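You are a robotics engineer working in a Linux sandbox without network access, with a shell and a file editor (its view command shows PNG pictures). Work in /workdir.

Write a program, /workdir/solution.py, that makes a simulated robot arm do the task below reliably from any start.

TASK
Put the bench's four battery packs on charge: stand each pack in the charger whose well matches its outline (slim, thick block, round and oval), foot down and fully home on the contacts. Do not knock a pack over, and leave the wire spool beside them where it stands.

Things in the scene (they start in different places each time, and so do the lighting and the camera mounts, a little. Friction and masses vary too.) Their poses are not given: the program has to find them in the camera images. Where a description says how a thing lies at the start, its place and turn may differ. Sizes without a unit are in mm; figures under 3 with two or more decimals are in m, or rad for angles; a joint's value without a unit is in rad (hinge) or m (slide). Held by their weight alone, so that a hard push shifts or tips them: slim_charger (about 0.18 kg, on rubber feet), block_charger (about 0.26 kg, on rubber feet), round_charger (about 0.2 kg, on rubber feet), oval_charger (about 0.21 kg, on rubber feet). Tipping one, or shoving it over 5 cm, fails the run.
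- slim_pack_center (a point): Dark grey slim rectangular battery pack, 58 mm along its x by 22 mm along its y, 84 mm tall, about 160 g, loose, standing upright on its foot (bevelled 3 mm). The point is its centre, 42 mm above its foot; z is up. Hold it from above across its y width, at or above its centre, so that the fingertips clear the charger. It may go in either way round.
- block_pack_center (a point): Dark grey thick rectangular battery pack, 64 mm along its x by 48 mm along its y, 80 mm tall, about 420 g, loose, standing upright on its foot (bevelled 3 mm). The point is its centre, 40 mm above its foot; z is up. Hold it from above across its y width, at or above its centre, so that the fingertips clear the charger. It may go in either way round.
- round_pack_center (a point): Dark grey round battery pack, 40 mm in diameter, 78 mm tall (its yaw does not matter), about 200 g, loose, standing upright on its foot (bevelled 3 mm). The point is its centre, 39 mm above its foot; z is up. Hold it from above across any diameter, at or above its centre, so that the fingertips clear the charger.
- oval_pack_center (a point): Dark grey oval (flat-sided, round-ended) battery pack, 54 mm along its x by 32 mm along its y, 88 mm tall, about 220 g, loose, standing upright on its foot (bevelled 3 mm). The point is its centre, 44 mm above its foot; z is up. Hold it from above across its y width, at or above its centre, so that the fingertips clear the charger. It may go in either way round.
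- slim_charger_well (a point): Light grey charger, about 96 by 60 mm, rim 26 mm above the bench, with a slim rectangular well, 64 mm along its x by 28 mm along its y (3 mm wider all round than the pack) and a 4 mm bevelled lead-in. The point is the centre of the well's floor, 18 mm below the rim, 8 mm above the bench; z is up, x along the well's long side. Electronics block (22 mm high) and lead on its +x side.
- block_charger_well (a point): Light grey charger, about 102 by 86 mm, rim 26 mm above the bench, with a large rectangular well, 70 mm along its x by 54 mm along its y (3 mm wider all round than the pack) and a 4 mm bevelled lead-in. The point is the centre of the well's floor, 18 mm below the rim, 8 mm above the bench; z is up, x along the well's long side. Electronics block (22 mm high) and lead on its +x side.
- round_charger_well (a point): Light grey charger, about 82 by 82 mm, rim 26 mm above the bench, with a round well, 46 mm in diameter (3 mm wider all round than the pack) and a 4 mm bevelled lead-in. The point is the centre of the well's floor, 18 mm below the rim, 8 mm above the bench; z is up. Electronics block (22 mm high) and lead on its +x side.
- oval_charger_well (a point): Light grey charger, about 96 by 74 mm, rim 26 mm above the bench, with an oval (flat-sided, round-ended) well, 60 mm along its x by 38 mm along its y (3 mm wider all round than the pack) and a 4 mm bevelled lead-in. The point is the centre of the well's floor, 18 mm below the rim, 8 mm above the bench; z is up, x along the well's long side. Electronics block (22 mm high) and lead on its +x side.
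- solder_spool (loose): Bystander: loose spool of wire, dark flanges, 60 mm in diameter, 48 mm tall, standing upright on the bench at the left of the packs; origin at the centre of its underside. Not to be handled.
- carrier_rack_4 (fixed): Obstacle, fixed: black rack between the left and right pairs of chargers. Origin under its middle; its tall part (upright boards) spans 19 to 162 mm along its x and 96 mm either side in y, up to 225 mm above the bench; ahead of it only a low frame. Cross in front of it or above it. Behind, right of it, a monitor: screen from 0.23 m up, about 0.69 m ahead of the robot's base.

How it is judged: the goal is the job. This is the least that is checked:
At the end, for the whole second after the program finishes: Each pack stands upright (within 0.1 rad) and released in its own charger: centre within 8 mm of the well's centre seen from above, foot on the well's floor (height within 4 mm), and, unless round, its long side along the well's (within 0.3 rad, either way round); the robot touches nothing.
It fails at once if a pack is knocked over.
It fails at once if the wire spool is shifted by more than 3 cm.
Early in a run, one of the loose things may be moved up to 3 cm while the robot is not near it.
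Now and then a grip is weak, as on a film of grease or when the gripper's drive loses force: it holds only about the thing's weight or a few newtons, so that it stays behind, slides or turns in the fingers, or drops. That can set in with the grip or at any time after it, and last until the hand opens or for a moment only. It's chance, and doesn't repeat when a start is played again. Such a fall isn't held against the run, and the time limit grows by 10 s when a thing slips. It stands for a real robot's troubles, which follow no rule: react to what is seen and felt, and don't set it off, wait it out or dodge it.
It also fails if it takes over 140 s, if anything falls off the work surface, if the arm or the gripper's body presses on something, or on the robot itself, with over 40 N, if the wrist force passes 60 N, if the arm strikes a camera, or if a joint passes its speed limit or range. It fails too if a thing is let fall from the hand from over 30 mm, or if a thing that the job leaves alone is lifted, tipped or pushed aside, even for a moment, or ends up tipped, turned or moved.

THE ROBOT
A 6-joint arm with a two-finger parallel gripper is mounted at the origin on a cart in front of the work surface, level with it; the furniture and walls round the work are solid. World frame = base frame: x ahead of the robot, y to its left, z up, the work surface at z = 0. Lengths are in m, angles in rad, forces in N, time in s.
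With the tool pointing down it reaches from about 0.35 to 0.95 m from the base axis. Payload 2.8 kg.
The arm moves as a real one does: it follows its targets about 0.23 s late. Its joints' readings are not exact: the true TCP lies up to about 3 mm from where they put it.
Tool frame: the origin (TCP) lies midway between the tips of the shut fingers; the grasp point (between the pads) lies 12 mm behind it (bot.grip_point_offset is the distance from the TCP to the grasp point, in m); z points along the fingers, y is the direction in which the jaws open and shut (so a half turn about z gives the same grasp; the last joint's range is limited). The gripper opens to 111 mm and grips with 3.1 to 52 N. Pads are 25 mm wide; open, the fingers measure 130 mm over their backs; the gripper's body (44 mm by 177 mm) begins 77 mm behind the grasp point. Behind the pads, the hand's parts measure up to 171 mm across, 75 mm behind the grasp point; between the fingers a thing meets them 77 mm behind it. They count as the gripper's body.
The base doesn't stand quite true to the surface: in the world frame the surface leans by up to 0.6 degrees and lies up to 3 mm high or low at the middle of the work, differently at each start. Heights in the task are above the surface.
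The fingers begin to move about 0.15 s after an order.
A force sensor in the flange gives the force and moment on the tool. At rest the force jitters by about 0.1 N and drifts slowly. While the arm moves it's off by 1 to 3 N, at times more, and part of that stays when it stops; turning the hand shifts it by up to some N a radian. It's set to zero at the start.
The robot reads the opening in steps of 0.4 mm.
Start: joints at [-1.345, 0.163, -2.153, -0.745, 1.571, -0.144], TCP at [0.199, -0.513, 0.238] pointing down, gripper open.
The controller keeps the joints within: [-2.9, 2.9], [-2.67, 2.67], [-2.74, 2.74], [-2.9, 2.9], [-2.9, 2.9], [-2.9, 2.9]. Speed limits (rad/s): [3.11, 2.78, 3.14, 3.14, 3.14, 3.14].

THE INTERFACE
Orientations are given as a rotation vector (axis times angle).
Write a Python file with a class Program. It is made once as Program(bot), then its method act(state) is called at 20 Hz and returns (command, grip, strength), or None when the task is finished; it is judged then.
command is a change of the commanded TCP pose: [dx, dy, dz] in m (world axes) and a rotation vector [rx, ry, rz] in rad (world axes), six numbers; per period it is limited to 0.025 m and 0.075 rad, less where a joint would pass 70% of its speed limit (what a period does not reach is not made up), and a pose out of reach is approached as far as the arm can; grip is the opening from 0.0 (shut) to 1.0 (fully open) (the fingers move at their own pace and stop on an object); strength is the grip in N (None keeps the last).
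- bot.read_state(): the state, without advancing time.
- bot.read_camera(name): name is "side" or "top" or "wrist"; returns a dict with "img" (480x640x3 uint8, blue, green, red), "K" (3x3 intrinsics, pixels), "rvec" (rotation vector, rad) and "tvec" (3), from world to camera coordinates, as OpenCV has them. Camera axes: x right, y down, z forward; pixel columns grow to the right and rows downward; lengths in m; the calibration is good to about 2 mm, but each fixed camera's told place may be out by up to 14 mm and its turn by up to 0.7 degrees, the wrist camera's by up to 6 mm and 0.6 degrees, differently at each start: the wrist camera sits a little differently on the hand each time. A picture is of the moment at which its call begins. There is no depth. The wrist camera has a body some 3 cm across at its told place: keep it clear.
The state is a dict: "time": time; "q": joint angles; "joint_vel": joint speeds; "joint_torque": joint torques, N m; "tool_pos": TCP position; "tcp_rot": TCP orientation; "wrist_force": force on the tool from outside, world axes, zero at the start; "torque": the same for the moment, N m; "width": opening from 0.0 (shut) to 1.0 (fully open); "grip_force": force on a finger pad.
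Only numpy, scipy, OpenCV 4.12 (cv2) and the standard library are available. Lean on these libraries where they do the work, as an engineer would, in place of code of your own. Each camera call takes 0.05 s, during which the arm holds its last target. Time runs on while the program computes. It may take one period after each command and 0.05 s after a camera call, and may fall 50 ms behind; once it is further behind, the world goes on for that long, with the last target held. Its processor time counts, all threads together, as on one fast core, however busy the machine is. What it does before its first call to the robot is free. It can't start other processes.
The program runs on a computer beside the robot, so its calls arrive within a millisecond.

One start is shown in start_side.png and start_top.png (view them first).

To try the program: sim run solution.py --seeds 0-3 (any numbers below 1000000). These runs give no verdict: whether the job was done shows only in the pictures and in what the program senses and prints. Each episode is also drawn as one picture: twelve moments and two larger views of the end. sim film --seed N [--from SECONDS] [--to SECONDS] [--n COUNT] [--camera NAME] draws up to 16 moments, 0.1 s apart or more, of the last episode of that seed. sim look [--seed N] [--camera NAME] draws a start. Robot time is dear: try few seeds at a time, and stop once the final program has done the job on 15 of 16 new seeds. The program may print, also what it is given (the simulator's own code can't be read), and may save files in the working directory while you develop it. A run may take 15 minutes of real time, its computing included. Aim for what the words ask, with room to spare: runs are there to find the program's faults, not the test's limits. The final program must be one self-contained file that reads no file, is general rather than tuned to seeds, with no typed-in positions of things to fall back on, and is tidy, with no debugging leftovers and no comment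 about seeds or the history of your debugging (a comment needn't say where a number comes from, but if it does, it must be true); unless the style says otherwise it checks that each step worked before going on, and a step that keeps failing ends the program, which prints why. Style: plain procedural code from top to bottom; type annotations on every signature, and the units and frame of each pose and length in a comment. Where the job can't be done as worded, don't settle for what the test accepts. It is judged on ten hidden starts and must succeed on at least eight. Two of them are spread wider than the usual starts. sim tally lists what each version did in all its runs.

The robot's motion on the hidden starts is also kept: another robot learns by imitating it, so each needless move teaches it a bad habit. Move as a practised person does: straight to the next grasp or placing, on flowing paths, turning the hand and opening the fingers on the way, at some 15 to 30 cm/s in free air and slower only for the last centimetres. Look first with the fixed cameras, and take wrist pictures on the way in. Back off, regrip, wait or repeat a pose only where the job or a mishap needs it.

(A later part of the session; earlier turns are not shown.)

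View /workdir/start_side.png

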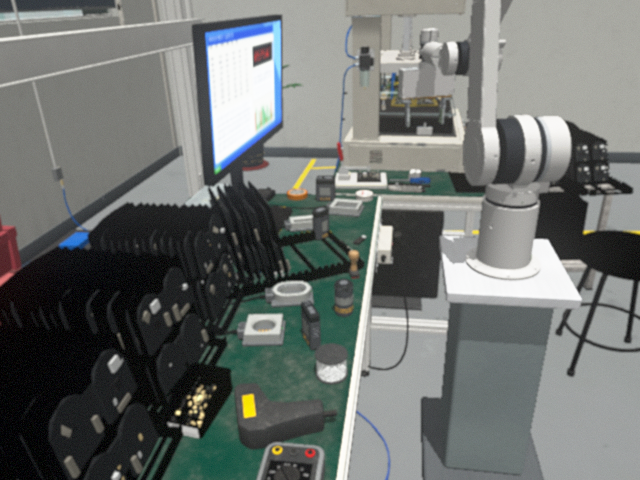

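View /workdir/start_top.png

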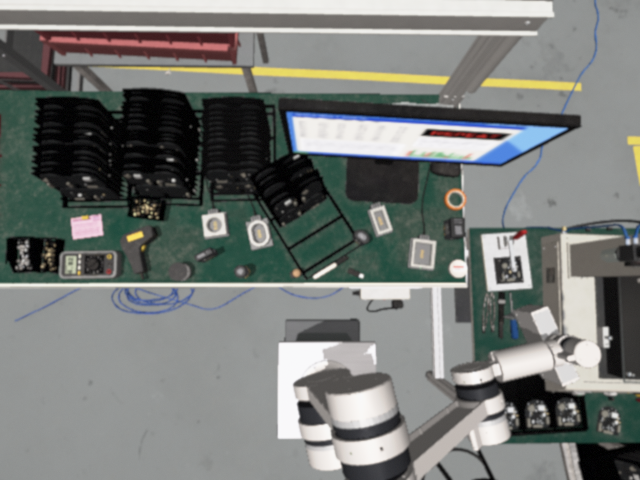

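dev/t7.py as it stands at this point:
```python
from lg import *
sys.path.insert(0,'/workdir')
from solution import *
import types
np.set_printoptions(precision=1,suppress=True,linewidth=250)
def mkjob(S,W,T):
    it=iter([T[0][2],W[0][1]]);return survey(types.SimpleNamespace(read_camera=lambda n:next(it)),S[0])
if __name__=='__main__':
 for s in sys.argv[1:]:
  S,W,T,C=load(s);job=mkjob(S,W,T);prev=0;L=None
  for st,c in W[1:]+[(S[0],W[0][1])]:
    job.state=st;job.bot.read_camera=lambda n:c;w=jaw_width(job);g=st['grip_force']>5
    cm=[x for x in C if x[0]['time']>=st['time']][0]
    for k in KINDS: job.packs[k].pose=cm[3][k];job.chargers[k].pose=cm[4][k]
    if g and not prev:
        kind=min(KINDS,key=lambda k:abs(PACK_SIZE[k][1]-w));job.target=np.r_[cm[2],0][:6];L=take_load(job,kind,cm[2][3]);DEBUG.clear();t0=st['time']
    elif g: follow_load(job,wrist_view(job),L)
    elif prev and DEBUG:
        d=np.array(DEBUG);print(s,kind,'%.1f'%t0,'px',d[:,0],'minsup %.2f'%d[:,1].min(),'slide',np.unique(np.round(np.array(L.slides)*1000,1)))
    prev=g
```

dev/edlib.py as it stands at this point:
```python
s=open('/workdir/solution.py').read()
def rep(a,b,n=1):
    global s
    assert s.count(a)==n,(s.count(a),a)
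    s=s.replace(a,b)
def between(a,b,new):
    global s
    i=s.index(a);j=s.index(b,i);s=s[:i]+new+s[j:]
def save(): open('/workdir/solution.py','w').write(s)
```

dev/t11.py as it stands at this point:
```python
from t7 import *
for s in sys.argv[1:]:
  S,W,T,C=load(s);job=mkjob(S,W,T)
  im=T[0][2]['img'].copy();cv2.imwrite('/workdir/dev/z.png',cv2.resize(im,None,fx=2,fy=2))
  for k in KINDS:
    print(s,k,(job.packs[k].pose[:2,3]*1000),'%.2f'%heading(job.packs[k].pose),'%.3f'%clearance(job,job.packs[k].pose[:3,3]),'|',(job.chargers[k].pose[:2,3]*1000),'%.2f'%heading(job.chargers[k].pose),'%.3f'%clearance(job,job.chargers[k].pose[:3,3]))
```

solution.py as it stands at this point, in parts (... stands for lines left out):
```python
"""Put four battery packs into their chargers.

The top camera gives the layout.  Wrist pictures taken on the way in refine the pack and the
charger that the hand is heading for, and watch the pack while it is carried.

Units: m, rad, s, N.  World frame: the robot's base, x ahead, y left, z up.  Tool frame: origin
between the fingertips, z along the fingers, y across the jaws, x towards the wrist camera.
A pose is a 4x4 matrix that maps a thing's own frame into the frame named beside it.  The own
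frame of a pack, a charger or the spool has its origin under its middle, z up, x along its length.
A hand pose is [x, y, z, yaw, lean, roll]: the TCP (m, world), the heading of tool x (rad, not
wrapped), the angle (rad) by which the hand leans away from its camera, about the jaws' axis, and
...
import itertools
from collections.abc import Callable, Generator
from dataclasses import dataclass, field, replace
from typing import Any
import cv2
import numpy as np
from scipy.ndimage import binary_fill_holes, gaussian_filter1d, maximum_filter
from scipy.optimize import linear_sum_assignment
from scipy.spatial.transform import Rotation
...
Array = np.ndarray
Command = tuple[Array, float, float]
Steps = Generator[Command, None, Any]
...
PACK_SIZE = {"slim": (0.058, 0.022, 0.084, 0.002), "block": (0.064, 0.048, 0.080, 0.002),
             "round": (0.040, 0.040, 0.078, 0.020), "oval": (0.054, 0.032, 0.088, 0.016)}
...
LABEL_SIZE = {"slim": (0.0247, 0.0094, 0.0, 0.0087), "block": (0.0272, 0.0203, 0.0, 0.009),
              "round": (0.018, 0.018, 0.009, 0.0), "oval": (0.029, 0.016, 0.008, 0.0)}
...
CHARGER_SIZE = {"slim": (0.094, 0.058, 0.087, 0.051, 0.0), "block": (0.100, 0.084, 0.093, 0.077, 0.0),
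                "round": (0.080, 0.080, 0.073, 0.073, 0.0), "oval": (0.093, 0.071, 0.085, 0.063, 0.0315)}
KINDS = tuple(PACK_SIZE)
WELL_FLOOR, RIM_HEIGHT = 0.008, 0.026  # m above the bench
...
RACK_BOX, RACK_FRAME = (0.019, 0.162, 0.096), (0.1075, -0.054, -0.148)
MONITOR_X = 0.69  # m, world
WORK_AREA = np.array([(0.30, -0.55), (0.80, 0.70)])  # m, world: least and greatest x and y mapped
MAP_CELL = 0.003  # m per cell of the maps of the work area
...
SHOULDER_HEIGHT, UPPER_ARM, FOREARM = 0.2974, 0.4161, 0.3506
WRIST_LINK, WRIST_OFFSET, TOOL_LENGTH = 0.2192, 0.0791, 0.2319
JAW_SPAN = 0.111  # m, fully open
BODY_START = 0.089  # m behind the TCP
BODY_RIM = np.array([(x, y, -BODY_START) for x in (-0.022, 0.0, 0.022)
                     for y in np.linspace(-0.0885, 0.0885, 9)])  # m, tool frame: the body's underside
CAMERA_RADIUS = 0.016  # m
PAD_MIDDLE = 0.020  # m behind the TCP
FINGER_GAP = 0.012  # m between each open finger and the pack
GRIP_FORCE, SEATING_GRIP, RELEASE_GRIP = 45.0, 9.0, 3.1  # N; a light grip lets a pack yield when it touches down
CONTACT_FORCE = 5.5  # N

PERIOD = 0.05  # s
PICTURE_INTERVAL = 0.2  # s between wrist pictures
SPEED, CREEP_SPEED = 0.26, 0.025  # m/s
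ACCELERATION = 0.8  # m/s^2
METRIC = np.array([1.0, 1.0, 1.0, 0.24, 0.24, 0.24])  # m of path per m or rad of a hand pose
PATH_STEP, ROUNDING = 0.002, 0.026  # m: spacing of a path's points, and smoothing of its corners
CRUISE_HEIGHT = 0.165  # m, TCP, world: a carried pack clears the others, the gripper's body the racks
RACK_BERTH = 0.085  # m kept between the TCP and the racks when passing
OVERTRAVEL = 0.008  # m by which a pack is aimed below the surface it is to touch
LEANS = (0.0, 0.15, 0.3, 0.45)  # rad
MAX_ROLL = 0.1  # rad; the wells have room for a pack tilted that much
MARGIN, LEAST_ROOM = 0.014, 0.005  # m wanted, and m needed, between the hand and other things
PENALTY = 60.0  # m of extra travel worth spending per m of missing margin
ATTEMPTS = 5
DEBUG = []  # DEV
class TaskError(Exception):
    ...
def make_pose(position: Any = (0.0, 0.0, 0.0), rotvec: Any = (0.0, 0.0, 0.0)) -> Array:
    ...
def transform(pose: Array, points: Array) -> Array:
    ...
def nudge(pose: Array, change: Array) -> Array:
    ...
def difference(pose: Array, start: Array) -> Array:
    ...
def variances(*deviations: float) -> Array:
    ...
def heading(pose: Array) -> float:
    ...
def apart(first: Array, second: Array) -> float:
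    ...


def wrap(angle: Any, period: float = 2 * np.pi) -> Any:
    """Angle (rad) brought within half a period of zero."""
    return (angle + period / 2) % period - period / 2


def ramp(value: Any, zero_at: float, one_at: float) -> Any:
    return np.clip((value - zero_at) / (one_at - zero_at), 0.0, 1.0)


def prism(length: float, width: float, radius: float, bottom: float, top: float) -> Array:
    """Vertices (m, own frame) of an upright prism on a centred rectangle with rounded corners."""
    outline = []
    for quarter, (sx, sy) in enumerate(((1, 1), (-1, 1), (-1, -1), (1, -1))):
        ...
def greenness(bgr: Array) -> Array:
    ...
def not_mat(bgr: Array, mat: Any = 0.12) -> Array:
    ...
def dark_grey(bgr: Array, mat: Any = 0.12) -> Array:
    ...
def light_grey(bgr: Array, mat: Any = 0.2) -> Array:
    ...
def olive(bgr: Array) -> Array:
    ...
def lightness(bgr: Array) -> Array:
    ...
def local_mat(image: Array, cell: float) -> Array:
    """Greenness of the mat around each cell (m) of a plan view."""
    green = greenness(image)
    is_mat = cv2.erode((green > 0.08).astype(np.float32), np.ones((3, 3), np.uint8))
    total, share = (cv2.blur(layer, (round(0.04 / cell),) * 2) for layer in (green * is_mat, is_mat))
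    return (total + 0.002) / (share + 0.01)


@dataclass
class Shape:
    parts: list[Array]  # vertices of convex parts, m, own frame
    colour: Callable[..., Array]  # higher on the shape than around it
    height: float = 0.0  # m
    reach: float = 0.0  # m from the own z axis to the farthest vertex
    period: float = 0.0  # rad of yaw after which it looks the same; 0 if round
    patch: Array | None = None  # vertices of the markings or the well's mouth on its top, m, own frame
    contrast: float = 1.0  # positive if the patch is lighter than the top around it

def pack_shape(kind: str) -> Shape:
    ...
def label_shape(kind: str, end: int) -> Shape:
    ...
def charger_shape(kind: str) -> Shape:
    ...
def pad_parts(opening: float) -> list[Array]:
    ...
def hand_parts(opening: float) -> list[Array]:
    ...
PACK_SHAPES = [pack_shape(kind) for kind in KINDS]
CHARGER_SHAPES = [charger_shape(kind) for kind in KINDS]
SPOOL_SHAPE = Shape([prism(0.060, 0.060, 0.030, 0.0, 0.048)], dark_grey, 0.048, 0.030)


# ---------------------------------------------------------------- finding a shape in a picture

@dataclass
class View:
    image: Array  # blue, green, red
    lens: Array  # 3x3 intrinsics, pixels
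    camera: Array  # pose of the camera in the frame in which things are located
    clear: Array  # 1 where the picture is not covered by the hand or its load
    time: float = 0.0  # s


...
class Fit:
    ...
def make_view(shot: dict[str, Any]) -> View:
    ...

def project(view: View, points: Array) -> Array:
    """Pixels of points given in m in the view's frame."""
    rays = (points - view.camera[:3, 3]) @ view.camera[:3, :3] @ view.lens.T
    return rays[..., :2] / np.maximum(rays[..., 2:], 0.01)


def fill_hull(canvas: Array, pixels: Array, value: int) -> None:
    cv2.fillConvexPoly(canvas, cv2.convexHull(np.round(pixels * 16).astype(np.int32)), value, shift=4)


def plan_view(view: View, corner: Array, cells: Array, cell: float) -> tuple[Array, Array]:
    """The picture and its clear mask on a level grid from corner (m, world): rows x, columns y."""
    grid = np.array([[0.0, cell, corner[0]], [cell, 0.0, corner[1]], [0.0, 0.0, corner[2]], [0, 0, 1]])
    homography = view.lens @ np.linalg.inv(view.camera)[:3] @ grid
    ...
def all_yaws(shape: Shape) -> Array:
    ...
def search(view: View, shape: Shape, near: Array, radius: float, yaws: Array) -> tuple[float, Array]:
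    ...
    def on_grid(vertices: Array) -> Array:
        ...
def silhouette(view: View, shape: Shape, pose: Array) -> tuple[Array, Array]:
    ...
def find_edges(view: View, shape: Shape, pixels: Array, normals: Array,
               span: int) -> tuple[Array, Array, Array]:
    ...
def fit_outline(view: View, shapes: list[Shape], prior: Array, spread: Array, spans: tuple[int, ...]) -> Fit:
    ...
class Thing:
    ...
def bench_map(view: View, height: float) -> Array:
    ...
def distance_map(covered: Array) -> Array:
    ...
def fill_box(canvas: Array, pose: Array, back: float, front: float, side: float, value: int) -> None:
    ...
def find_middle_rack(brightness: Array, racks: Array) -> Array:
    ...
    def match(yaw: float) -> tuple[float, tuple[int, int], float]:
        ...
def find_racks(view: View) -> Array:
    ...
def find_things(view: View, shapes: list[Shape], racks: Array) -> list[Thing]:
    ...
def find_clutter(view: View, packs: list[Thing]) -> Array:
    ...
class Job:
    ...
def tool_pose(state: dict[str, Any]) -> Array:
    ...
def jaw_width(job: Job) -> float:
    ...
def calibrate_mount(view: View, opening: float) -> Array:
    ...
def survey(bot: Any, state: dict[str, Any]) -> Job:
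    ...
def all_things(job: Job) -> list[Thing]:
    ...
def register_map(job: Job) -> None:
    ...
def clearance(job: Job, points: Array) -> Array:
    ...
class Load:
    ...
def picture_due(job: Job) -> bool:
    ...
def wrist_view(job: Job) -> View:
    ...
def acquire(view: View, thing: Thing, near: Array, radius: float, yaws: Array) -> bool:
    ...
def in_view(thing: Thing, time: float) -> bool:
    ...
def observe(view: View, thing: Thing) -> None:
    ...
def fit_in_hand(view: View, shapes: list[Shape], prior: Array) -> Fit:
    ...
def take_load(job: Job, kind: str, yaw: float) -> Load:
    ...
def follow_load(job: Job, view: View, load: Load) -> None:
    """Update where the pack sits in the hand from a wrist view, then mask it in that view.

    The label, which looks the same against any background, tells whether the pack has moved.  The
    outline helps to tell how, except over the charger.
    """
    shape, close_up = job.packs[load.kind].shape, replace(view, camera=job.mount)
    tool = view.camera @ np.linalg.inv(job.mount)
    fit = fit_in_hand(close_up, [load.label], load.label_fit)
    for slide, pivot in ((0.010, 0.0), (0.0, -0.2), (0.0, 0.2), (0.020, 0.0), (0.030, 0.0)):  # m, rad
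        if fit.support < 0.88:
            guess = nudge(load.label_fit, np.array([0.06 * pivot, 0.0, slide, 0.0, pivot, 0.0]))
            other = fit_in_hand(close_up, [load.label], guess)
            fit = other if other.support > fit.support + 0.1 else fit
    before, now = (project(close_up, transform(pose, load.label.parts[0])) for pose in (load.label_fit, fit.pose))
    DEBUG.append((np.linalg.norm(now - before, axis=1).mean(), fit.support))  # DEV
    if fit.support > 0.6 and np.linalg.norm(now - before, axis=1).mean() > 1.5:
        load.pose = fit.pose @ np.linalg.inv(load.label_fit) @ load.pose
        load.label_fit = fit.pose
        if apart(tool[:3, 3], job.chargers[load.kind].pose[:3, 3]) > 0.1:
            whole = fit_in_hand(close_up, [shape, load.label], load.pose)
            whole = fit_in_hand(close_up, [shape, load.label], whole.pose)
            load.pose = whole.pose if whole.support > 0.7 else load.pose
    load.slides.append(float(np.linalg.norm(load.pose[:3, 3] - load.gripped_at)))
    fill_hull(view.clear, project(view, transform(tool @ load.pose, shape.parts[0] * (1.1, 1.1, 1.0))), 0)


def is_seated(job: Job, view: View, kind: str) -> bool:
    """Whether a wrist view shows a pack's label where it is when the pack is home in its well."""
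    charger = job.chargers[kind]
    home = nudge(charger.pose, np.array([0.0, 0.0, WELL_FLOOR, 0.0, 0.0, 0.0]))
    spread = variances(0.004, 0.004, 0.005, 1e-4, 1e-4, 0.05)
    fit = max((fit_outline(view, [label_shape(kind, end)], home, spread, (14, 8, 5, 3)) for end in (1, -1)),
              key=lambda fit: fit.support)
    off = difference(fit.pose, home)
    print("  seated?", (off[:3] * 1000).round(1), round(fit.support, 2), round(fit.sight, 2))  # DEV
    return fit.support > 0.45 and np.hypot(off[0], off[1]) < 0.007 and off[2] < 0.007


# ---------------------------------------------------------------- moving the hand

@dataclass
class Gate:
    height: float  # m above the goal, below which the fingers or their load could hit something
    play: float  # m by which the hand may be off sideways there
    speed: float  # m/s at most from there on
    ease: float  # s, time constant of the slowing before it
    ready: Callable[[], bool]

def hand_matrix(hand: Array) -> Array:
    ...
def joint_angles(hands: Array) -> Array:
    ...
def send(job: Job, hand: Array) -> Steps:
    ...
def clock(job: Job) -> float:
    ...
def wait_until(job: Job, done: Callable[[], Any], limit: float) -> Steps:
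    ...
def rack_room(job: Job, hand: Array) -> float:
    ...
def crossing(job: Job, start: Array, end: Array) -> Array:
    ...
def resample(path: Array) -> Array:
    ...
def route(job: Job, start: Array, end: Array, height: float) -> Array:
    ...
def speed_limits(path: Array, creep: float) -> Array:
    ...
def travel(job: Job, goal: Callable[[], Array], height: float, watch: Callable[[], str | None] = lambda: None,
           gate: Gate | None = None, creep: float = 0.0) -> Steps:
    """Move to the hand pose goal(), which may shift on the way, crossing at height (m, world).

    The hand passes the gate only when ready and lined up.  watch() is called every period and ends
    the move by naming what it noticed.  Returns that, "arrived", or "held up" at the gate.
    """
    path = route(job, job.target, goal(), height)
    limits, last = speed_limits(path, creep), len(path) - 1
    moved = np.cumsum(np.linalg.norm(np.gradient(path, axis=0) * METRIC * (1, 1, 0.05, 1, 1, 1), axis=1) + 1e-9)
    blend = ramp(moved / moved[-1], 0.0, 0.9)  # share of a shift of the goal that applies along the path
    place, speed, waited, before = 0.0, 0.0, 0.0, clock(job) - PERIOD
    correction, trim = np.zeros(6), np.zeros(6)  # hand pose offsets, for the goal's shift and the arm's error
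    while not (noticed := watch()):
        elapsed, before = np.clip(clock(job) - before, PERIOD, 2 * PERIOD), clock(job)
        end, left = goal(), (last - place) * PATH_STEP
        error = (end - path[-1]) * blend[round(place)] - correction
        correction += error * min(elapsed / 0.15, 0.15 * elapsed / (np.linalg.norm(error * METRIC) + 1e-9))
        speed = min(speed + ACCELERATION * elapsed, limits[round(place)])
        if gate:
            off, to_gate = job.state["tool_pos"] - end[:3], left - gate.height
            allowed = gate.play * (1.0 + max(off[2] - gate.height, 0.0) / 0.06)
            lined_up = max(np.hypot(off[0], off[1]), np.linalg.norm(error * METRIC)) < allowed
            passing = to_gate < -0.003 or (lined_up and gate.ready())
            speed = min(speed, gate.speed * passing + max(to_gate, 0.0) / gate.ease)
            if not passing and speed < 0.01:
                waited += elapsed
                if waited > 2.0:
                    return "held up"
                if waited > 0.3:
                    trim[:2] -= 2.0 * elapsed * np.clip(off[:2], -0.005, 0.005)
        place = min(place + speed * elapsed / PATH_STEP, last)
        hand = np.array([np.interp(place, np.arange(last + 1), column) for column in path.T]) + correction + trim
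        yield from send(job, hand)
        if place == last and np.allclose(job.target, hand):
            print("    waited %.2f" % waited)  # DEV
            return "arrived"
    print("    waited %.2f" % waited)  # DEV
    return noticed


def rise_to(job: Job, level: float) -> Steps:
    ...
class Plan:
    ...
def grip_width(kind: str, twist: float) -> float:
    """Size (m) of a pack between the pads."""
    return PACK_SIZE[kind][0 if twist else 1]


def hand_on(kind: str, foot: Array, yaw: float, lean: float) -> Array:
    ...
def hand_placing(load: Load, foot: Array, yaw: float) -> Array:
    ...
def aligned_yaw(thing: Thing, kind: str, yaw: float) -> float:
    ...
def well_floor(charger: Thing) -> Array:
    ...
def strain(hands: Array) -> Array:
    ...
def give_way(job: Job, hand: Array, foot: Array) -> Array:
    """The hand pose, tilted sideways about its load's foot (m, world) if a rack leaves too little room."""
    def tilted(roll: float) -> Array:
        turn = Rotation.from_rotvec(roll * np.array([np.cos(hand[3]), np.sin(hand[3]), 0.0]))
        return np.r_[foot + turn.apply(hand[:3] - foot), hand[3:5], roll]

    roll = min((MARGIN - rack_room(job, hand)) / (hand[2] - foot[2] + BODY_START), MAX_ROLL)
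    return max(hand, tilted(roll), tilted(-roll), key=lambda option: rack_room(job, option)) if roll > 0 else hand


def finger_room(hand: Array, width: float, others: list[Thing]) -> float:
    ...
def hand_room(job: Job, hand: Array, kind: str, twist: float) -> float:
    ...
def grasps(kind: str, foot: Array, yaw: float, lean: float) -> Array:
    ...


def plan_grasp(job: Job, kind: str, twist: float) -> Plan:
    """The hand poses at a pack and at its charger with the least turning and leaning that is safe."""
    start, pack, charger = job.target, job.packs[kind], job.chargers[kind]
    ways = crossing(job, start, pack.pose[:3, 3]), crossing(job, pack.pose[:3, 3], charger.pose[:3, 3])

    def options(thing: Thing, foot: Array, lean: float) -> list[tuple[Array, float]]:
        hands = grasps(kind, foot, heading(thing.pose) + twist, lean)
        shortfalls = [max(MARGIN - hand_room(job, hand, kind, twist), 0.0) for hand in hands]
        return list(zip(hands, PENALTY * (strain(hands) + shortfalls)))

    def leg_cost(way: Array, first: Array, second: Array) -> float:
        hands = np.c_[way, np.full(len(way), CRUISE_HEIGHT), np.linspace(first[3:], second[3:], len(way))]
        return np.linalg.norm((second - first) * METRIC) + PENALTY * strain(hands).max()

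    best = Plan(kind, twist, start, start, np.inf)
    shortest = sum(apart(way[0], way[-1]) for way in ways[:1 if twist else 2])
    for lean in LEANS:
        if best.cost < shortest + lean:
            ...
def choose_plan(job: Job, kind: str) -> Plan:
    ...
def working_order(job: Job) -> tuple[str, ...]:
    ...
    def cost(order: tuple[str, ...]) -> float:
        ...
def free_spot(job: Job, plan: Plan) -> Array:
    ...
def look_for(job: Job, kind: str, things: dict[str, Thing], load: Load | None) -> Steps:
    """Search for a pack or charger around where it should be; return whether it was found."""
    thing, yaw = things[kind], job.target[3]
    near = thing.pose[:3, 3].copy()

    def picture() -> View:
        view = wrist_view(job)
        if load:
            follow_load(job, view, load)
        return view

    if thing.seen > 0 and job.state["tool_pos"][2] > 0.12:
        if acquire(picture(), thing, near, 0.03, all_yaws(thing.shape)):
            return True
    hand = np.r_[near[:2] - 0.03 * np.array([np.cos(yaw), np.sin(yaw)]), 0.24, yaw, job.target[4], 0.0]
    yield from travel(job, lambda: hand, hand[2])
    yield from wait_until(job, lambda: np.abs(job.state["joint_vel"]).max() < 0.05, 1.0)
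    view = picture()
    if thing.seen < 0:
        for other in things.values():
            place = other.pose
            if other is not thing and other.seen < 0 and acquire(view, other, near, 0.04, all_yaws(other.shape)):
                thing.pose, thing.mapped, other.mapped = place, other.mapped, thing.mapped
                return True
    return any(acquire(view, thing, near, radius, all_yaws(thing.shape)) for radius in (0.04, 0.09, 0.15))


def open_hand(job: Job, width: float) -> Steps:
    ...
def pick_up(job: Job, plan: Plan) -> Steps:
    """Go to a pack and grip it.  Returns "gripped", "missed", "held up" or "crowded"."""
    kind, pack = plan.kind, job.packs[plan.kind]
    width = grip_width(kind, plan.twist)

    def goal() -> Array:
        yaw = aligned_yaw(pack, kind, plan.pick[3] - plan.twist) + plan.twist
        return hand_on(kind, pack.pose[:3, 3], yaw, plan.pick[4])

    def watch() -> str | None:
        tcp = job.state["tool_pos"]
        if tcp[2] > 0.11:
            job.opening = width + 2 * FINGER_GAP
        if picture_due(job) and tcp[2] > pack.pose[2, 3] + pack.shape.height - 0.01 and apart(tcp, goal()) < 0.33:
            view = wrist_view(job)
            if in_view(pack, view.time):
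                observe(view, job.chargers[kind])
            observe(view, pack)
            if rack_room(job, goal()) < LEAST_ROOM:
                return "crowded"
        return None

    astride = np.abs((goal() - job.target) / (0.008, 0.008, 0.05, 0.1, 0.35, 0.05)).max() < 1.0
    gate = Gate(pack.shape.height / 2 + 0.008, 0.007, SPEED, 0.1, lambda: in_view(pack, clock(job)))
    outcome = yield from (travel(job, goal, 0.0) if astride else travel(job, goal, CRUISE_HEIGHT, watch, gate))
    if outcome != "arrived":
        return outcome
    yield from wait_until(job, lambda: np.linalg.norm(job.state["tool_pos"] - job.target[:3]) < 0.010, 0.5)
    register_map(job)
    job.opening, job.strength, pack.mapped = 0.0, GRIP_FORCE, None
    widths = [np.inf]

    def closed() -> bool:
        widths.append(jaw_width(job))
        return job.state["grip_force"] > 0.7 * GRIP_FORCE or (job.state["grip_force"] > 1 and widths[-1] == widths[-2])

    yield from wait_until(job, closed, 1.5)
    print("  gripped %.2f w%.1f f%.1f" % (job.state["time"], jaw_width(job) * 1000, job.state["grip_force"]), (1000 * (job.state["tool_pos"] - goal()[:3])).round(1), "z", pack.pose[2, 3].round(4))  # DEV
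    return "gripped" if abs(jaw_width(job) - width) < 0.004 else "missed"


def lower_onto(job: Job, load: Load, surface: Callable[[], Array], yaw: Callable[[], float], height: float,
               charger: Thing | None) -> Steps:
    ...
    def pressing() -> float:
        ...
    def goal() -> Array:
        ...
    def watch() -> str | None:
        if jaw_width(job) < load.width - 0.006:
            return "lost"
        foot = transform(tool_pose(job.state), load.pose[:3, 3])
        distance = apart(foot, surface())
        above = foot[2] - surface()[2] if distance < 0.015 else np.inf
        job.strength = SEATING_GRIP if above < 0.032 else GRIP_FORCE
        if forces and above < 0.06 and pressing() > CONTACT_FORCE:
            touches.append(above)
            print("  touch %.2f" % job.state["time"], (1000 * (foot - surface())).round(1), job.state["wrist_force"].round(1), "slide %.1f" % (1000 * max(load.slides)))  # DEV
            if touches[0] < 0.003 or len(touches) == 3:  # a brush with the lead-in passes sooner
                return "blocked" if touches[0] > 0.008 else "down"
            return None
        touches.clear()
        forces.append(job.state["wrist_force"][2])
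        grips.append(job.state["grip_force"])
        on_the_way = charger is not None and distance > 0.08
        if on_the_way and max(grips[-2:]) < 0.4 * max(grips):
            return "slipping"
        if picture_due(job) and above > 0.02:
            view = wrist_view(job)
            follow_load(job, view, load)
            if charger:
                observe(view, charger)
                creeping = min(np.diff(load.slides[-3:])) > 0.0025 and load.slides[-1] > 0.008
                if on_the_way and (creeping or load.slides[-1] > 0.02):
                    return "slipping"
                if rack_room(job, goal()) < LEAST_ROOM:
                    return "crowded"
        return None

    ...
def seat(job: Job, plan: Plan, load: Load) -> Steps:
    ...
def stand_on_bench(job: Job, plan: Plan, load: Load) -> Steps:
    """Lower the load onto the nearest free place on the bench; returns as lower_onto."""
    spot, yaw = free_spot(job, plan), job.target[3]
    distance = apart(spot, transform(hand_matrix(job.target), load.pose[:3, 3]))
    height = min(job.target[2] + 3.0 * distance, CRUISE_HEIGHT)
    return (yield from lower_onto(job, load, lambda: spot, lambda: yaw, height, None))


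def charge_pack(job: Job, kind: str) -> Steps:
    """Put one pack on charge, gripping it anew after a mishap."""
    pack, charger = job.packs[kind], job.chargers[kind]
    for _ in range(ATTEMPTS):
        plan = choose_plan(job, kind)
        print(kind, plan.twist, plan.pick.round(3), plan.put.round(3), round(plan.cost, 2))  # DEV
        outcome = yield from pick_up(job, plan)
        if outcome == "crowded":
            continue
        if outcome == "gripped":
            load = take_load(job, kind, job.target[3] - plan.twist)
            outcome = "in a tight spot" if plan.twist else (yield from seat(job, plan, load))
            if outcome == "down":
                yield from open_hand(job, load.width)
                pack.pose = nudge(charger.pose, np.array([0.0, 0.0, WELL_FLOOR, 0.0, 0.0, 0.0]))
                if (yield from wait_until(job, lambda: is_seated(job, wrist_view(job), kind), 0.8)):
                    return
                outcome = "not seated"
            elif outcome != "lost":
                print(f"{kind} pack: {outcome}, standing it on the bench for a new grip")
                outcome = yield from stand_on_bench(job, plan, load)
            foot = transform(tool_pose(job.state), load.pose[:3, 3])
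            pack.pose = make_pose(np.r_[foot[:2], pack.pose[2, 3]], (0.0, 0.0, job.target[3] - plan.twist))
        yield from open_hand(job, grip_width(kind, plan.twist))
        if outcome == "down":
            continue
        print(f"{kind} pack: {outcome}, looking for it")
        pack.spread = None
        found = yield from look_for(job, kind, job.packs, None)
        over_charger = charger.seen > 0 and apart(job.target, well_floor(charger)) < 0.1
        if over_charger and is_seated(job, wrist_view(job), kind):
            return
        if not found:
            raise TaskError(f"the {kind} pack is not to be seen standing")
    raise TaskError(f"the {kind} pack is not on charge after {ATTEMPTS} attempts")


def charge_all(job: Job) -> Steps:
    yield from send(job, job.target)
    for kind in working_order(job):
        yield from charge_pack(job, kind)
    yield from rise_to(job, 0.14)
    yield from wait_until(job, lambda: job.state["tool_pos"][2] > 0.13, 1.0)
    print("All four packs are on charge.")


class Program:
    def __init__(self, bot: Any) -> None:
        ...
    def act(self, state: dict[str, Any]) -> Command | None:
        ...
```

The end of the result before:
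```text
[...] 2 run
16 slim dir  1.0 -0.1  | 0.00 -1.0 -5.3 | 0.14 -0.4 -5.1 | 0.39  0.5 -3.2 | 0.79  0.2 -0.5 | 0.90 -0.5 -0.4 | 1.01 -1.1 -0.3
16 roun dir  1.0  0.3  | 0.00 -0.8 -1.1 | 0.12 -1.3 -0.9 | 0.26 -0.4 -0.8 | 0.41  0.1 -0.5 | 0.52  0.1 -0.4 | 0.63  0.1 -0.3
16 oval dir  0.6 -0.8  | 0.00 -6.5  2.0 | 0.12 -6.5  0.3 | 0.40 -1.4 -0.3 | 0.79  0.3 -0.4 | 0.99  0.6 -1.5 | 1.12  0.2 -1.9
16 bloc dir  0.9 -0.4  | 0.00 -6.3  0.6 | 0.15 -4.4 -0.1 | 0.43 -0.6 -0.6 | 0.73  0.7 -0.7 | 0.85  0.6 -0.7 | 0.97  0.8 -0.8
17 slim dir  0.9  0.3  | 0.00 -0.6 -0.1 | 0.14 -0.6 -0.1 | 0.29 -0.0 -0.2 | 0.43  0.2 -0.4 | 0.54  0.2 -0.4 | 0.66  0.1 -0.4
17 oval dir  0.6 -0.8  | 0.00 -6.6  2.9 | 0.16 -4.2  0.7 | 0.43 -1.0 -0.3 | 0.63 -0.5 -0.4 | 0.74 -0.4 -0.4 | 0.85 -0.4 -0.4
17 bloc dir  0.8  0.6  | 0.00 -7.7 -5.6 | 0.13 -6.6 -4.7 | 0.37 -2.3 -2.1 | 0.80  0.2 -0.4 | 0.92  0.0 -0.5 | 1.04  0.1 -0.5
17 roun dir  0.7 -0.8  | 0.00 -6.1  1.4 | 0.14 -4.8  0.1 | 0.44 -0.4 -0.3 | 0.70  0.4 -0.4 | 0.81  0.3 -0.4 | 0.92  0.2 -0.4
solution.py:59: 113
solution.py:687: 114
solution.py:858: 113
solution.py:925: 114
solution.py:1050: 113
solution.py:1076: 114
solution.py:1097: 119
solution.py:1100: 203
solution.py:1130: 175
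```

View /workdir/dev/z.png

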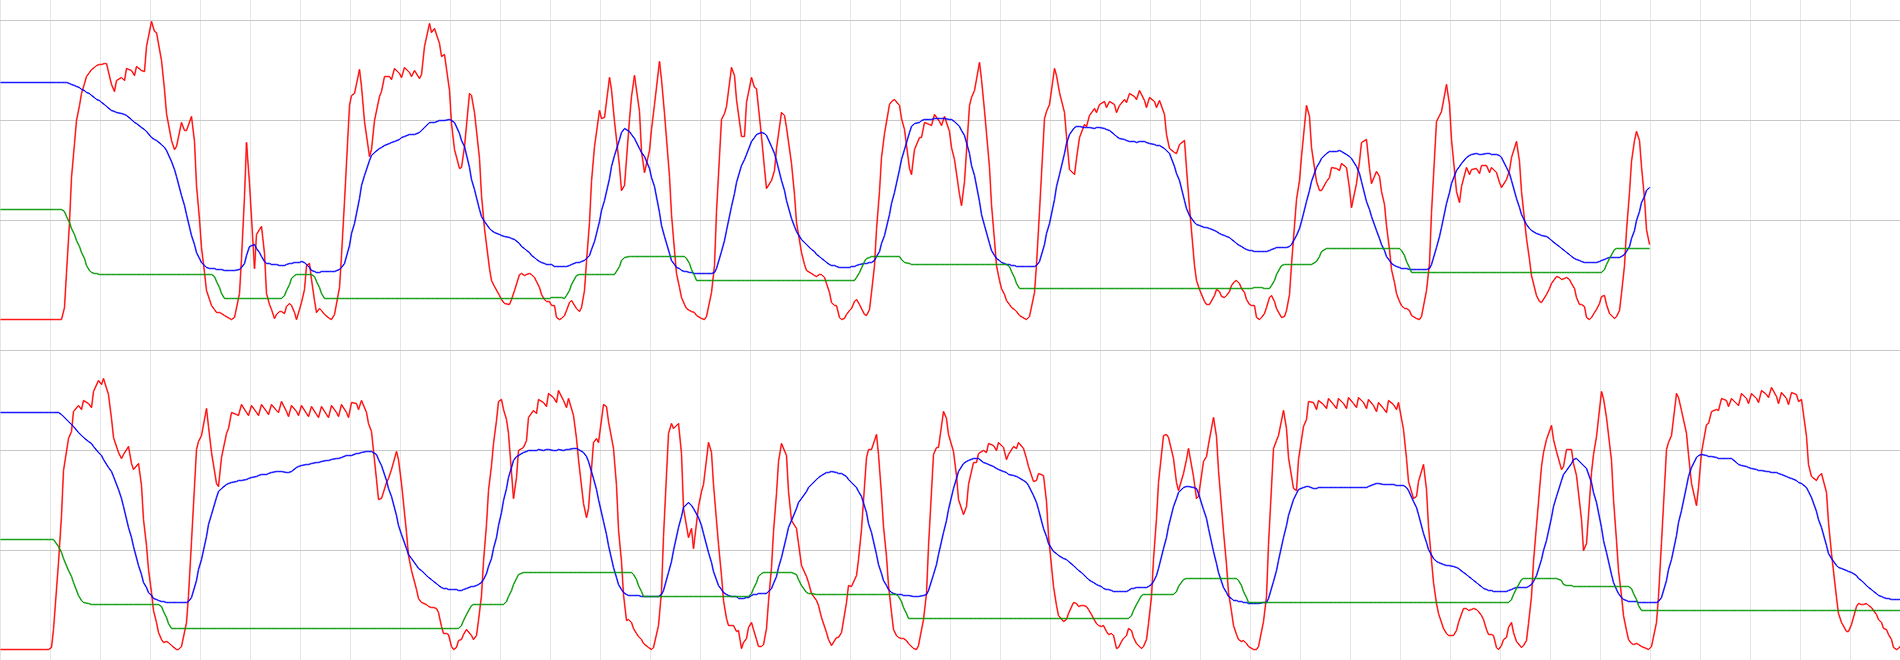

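```bash
cd /workdir && cat > dev/t19.py <<'E'
from t7 import *
np.set_printoptions(precision=2)
for s,k in ((8,'block'),(13,'block'),(13,'slim'),(17,'oval')):
  S,W,T,C=load(s);job=mkjob(S,W,T)
  i=next(i for i,c in enumerate(C) if c[0]['grip_force']>5 and abs(c[0]['width']*.111-PACK_SIZE[k][0])<.002 and (k!='slim' or c[0]['time']>20))
  p=C[i][3][k];job.map_error=p[:3,3]-job.packs[k].pose[:3,3];print(s,k,p[:3,3],heading(p),job.map_error*1000,clearance(job,p[:3,3]))
  for lean in LEANS:
    print('  ',lean,[(round(h[3],2),[round(1000*rack_room(job,h+np.array([0,0,0,d,0,0]))) for d in(-.25,0,.25)]) for h in grasps(k,p[:3,3],heading(p),lean)])
E
python3 dev/t19.py | sed 's/np.float64//g'
```

```text
rack 0.4676225483417511 [0.56 0.06] 0.5640000000000014
8 block [0.49 0.1  0.  ] -0.9340306436953266 [-0.81  8.67  3.12] 0.055725593
   0.0 [((-0.93), [-31, -35, -28]), ((2.21), [-31, -35, -28])]
   0.15 [((-0.93), [-35, -35, -19]), ((2.21), [-32, -36, -37])]
   0.3 [((-0.93), [-33, -28, -8]), ((2.21), [-31, -37, -43])]
   0.45 [((-0.93), [-35, -19, -4]), ((2.21), [-29, -35, -46])]
rack 0.3555046021938324 [0.57 0.08] 0.5520000000000014
13 block [0.46 0.1  0.  ] -1.0873951274574751 [-12.34  -9.85   4.74] 0.085679084
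   0.0 [((-1.09), [-6, -4, -6]), ((2.05), [-6, -4, -6])]
   0.15 [((-1.09), [-11, -4, -3]), ((2.05), [-3, -6, -8])]
   0.3 [((-1.09), [-10, -3, 3]), ((2.05), [4, -3, -11])]
   0.45 [((-1.09), [-11, -4, 10]), ((2.05), [8, -3, -13])]
rack 0.3555046021938324 [0.57 0.08] 0.5520000000000014
13 slim [0.51 0.23 0.  ] 0.1400317930995569 [-13.97  -8.01   4.63] 0.06532559
   0.0 [((-3.0), [3, -7, -25]), ((0.14), [3, -7, -25]), ((3.28), [3, -7, -25])]
   0.15 [((-3.0), [-7, -17, -26]), ((0.14), [15, 3, -20]), ((3.28), [-7, -17, -26])]
   0.3 [((-3.0), [-13, -26, -29]), ((0.14), [24, 9, -10]), ((3.28), [-13, -26, -29])]
   0.45 [((-3.0), [-19, -34, -28]), ((0.14), [37, 18, -3]), ((3.28), [-19, -34, -28])]
rack 0.37533682584762573 [0.55 0.08] 0.5520000000000014
17 oval [0.45 0.13 0.01] -1.3982507621965428 [13.46 -8.01  5.14] 0.081497684
   0.0 [((-1.4), [-6, -6, -6]), ((1.74), [-6, -6, -6])]
   0.15 [((-1.4), [-11, -6, -7]), ((1.74), [3, -7, -10])]
   0.3 [((-1.4), [-11, -6, -4]), ((1.74), [10, -3, -7])]
   0.45 [((-1.4), [-13, -6, 8]), ((1.74), [19, -3, -10])]
```

```bash
cd /workdir && cp solution.py dev/v_dev.py && sed -i '/# DEV/d' solution.py && cat > dev/ed7.py <<'E'
from edlib import *
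rep('''charger that the hand is heading for, and watch the pack while it is carried.
''','''charger that the hand is heading for, and watch the pack while it is carried.  A pack that slips
is stood on the bench and gripped anew.  One that stands too close to a rack for a grip across its
width is first drawn out by its ends.
''')
rep('''GRIP_FORCE, SEATING_GRIP, RELEASE_GRIP = 45.0, 9.0, 3.1  # N; a light grip lets a pack yield when it touches down
''','''GRIP_FORCE = 45.0  # N
SEATING_GRIP, RELEASE_GRIP = 9.0, 3.1  # N; a light grip lets a pack yield when it touches down
''')
rep('''    before, now = (project(close_up, transform(pose, load.label.parts[0])) for pose in (load.label_fit, fit.pose))
''','''    before, now = (project(close_up, transform(pose, load.label.parts[0]))
                   for pose in (load.label_fit, fit.pose))
''')
rep('''        hand = np.array([np.interp(place, np.arange(last + 1), column) for column in path.T]) + correction + trim
''','''        hand = correction + trim + [np.interp(place, np.arange(last + 1), column) for column in path.T]
''')
rep('''    return max(hand, tilted(roll), tilted(-roll), key=lambda option: rack_room(job, option)) if roll > 0 else hand
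''','''    if roll <= 0.0:
        return hand
    return max(hand, tilted(roll), tilted(-roll), key=lambda option: rack_room(job, option))
''')
rep('''        for other in things.values():
            place = other.pose
            if other is not thing and other.seen < 0 and acquire(view, other, near, 0.04, all_yaws(other.shape)):
''','''        # The top camera may have taken two things for each other.
        for other in [other for other in things.values() if other is not thing and other.seen < 0]:
            place = other.pose
            if acquire(view, other, near, 0.04, all_yaws(other.shape)):
''')
rep('''        return job.state["grip_force"] > 0.7 * GRIP_FORCE or (job.state["grip_force"] > 1 and widths[-1] == widths[-2])
''','''        force = job.state["grip_force"]  # N
        return force > 0.7 * GRIP_FORCE or (force > 1.0 and widths[-1] == widths[-2])
''')
rep("    widths = [np.inf]\n","    widths = [np.inf]  # m\n")
rep('''def ramp(value: Any, zero_at: float, one_at: float) -> Any:
''','''def ramp(value: Any, zero_at: float, one_at: float) -> Any:
    """Rises evenly from 0 to 1 between two values, and stays there beyond them."""
''')
rep('''def fill_hull(canvas: Array, pixels: Array, value: int) -> None:
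''','''def fill_hull(canvas: Array, pixels: Array, value: int) -> None:
    """Paint the convex hull of some pixels (column, row)."""
''')
rep('''def charge_all(job: Job) -> Steps:
''','''def charge_all(job: Job) -> Steps:
    """The whole job, ending with the fingers clear above the last pack."""
''')
rep('''    def options(thing: Thing, foot: Array, lean: float) -> list[tuple[Array, float]]:
''','''    def options(thing: Thing, foot: Array, lean: float) -> list[tuple[Array, float]]:
        """Hand poses over a foot (m, world) at a lean (rad), each with its penalty in m."""
''')
rep('''    def leg_cost(way: Array, first: Array, second: Array) -> float:
''','''    def leg_cost(way: Array, first: Array, second: Array) -> float:
        """Cost (m) of going from one hand pose to another along points (x, y in m, world)."""
''')
rep('''    ready: Callable[[], bool]
''','''    ready: Callable[[], bool]  # whether the thing below has been seen well enough to go on
''')
rep('''@dataclass
class Gate:
''','''@dataclass
class Gate:
    """A level on the way down that the hand passes only when lined up."""
''')
rep('''    place, speed, waited, before = 0.0, 0.0, 0.0, clock(job) - PERIOD
''','''    place, speed, waited, before = 0.0, 0.0, 0.0, clock(job) - PERIOD  # path index, m/s, s, s
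''')
rep('''    the move by naming what it noticed.  Returns that, "arrived", or "held up" at the gate.
''','''    the move by naming what it noticed.  The last creep metres are slow.  Returns what was noticed,
    "arrived", or "held up" at the gate.
''')
rep('''    foot = transform(tool_pose(job.state), load.pose[:3, 3])
        distance = apart(foot, surface())
        above = foot[2] - surface()[2] if distance < 0.015 else np.inf
''','''    foot = transform(tool_pose(job.state), load.pose[:3, 3])  # m, world
        distance = apart(foot, surface())  # m
        above = foot[2] - surface()[2] if distance < 0.015 else np.inf  # m
''')
rep('''    spot, yaw = free_spot(job, plan), job.target[3]
''','''    spot, yaw = free_spot(job, plan), job.target[3]  # m and rad, world
''')
rep('''    height = min(job.target[2] + 3.0 * distance, CRUISE_HEIGHT)
''','''    height = min(job.target[2] + 3.0 * distance, CRUISE_HEIGHT)  # m, world
''')
rep('''    near = thing.pose[:3, 3].copy()
''','''    near = thing.pose[:3, 3].copy()  # m, world
''')
rep('''    """Size (m) of a pack between the pads."""''','''    """Size (m) of a pack between the pads at a plan's twist (rad)."""''')
save()
E
cd dev; python3 ed7.py; cd ..; awk 'length>112{print FILENAME":"NR": "length}' solution.py; python3 - <<'E'
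import ast
src=open('/workdir/solution.py').read();t=ast.parse(src)
for n in ast.walk(t):
    if isinstance(n,ast.FunctionDef):
        if n.returns is None or any(a.annotation is None and a.arg!='self' for a in n.args.args): print('unannotated',n.name)
names=[n.id for n in ast.walk(t) if isinstance(n,ast.Name) and isinstance(n.ctx,ast.Load)]
defs=[n.name for n in t.body if isinstance(n,(ast.FunctionDef,ast.ClassDef))]+[x.id for n in t.body if isinstance(n,ast.Assign) for x in ast.walk(n.targets[0]) if isinstance(x,ast.Name)]+[a.asname or a.name for n in t.body if isinstance(n,(ast.Import,ast.ImportFrom)) for a in n.names]
print('unused',[d for d in defs if d not in names])
E
grep -n "DEV\|DEBUG\|seed" solution.py; sed -n 1,80p solution.py; sim run solution.py --seeds 100-103
```

```text
solution.py:1083: 114
unused ['Program']
"""Put four battery packs into their chargers.

The top camera gives the layout.  Wrist pictures taken on the way in refine the pack and the
charger that the hand is heading for, and watch the pack while it is carried.  A pack that slips
is stood on the bench and gripped anew.  One that stands too close to a rack for a grip across its
width is first drawn out by its ends.

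Units: m, rad, s, N.  World frame: the robot's base, x ahead, y left, z up.  Tool frame: origin
between the fingertips, z along the fingers, y across the jaws, x towards the wrist camera.
A pose is a 4x4 matrix that maps a thing's own frame into the frame named beside it.  The own
frame of a pack, a charger or the spool has its origin under its middle, z up, x along its length.
A hand pose is [x, y, z, yaw, lean, roll]: the TCP (m, world), the heading of tool x (rad, not
wrapped), the angle (rad) by which the hand leans away from its camera, about the jaws' axis, and
the angle (rad) by which it is tilted to its right, about its heading.
"""
import itertools
from collections.abc import Callable, Generator
from dataclasses import dataclass, field, replace
from typing import Any

import cv2
import numpy as np
from scipy.ndimage import binary_fill_holes, gaussian_filter1d, maximum_filter
from scipy.optimize import linear_sum_assignment
from scipy.spatial.transform import Rotation

cv2.setNumThreads(1)

Array = np.ndarray
Command = tuple[Array, float, float]
Steps = Generator[Command, None, Any]

# Length, width, height and corner radius of a pack, m.
PACK_SIZE = {"slim": (0.058, 0.022, 0.084, 0.002), "block": (0.064, 0.048, 0.080, 0.002),
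             "round": (0.040, 0.040, 0.078, 0.020), "oval": (0.054, 0.032, 0.088, 0.016)}
# Length, width and corner radius of the light label on a pack's top, and its offset along the pack, m.
LABEL_SIZE = {"slim": (0.0247, 0.0094, 0.0, 0.0087), "block": (0.0272, 0.0203, 0.0, 0.009),
              "round": (0.018, 0.018, 0.009, 0.0), "oval": (0.029, 0.016, 0.008, 0.0)}
# Length and width of a charger's base plate, then length, width and corner radius of its rim, m.
CHARGER_SIZE = {"slim": (0.094, 0.058, 0.087, 0.051, 0.0), "block": (0.100, 0.084, 0.093, 0.077, 0.0),
                "round": (0.080, 0.080, 0.073, 0.073, 0.0), "oval": (0.093, 0.071, 0.085, 0.063, 0.0315)}
KINDS = tuple(PACK_SIZE)
WELL_FLOOR, RIM_HEIGHT = 0.008, 0.026  # m above the bench
# The middle rack in its own frame, m: x from and to and half width of its tall part, and the
# half width and the x of the two front crossbars of its low frame.
RACK_BOX, RACK_FRAME = (0.019, 0.162, 0.096), (0.1075, -0.054, -0.148)
MONITOR_X = 0.69  # m, world
WORK_AREA = np.array([(0.30, -0.55), (0.80, 0.70)])  # m, world: least and greatest x and y mapped
MAP_CELL = 0.003  # m per cell of the maps of the work area

# The arm's links as fitted to its joint and TCP readings, m.
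SHOULDER_HEIGHT, UPPER_ARM, FOREARM = 0.2974, 0.4161, 0.3506
WRIST_LINK, WRIST_OFFSET, TOOL_LENGTH = 0.2192, 0.0791, 0.2319
JAW_SPAN = 0.111  # m, fully open
BODY_START = 0.089  # m behind the TCP
BODY_RIM = np.array([(x, y, -BODY_START) for x in (-0.022, 0.0, 0.022)
                     for y in np.linspace(-0.0885, 0.0885, 9)])  # m, tool frame: the body's underside
CAMERA_RADIUS = 0.016  # m
PAD_MIDDLE = 0.020  # m behind the TCP
FINGER_GAP = 0.012  # m between each open finger and the pack
GRIP_FORCE = 45.0  # N
SEATING_GRIP, RELEASE_GRIP = 9.0, 3.1  # N; a light grip lets a pack yield when it touches down
CONTACT_FORCE = 5.5  # N

PERIOD = 0.05  # s
PICTURE_INTERVAL = 0.2  # s between wrist pictures
SPEED, CREEP_SPEED = 0.26, 0.025  # m/s
ACCELERATION = 0.8  # m/s^2
METRIC = np.array([1.0, 1.0, 1.0, 0.24, 0.24, 0.24])  # m of path per m or rad of a hand pose
PATH_STEP, ROUNDING = 0.002, 0.026  # m: spacing of a path's points, and smoothing of its corners
CRUISE_HEIGHT = 0.165  # m, TCP, world: a carried pack clears the others, the gripper's body the racks
RACK_BERTH = 0.085  # m kept between the TCP and the racks when passing
OVERTRAVEL = 0.008  # m by which a pack is aimed below the surface it is to touch
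LEANS = (0.0, 0.15, 0.3, 0.45)  # rad
MAX_ROLL = 0.1  # rad; the wells have room for a pack tilted that much
MARGIN, LEAST_ROOM = 0.014, 0.005  # m wanted, and m needed, between the hand and other things
PENALTY = 60.0  # m of extra travel worth spending per m of missing margin
ATTEMPTS = 5


seed 100: ran (35.53 s, 1.38 s of it while the program computed)
  peaks (forces smoothed over 0.04 s; joint_speed as a share of its limit): {'wrist_N': 17.74, 'joint_speed': 0.38}
  printed:
    block pack: lost, looking for it
    All four packs are on charge.
seed 101: ran (43.2 s, 0.7 s of it while the program computed)
  peaks (forces smoothed over 0.04 s; joint_speed as a share of its limit): {'wrist_N': 16.59, 'joint_speed': 0.42}
  printed:
    slim pack: crowded, standing it on the bench for a new grip
    slim pack: blocked at its charger, trying again
    All four packs are on charge.
seed 102: ran (40.63 s, 0.88 s of it while the program computed)
  peaks (forces smoothed over 0.04 s; joint_speed as a share of its limit): {'wrist_N': 16.11, 'joint_speed': 0.43}
  printed:
    slim pack: in a tight spot, standing it on the bench for a new grip
    All four packs are on charge.
seed 103: ran (35.11 s, 0.81 s of it while the program computed)
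  peaks (forces smoothed over 0.04 s; joint_speed as a share of its limit): {'wrist_N': 15.45, 'joint_speed': 0.45}
  printed:
    round pack: lost, looking for it
    All four packs are on charge.
seed 100 drawn, picture: /workdir/pics/film_46_100.png
seed 101 drawn, picture: /workdir/pics/film_46_101.png
seed 102 drawn, picture: /workdir/pics/film_46_102.png
seed 103 drawn, picture: /workdir/pics/film_46_103.png
4 run
```

```bash
cd /workdir && cat > dev/ends.py <<'E'
import sys,cv2,glob,numpy as np,os
ims=[]
for s in sys.argv[1:]:
    f=max(glob.glob(f'/workdir/pics/film_*_{s}.png'),key=os.path.getmtime);im=cv2.imread(f)
    a=cv2.resize(im[675:,:600],(480,360));b=cv2.resize(im[800:970,680:1080],None,fx=2.1176,fy=2.1176,interpolation=cv2.INTER_CUBIC)[:360]
    r=np.hstack([a,b]);cv2.putText(r,s,(500,30),0,1,(0,0,255),2);ims.append(r)
cv2.imwrite('/workdir/dev/z.png',np.vstack(ims))
E
python3 dev/ends.py 100 101 102 103; sim film --seed 101 --camera wrist --n 16; sim tally | tail -3
```

View /workdir/dev/z.png

```text
picture: /workdir/pics/part_2_101.png
version 13, dev/run.py: 1 runs, on seeds 15; peak wrist force 25 N, highest fall 3 mm, largest shift of a thing to be left alone 0 mm
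version 14, dev/run.py: 2 runs, on seeds 16-17; peak wrist force 19 N, highest fall 0 mm, largest shift of a thing to be left alone 0 mm
version 15, solution.py as it stands: 4 runs, on seeds 100-103; peak wrist force 18 N, highest fall 0 mm, largest shift of a thing to be left alone 0 mm
```

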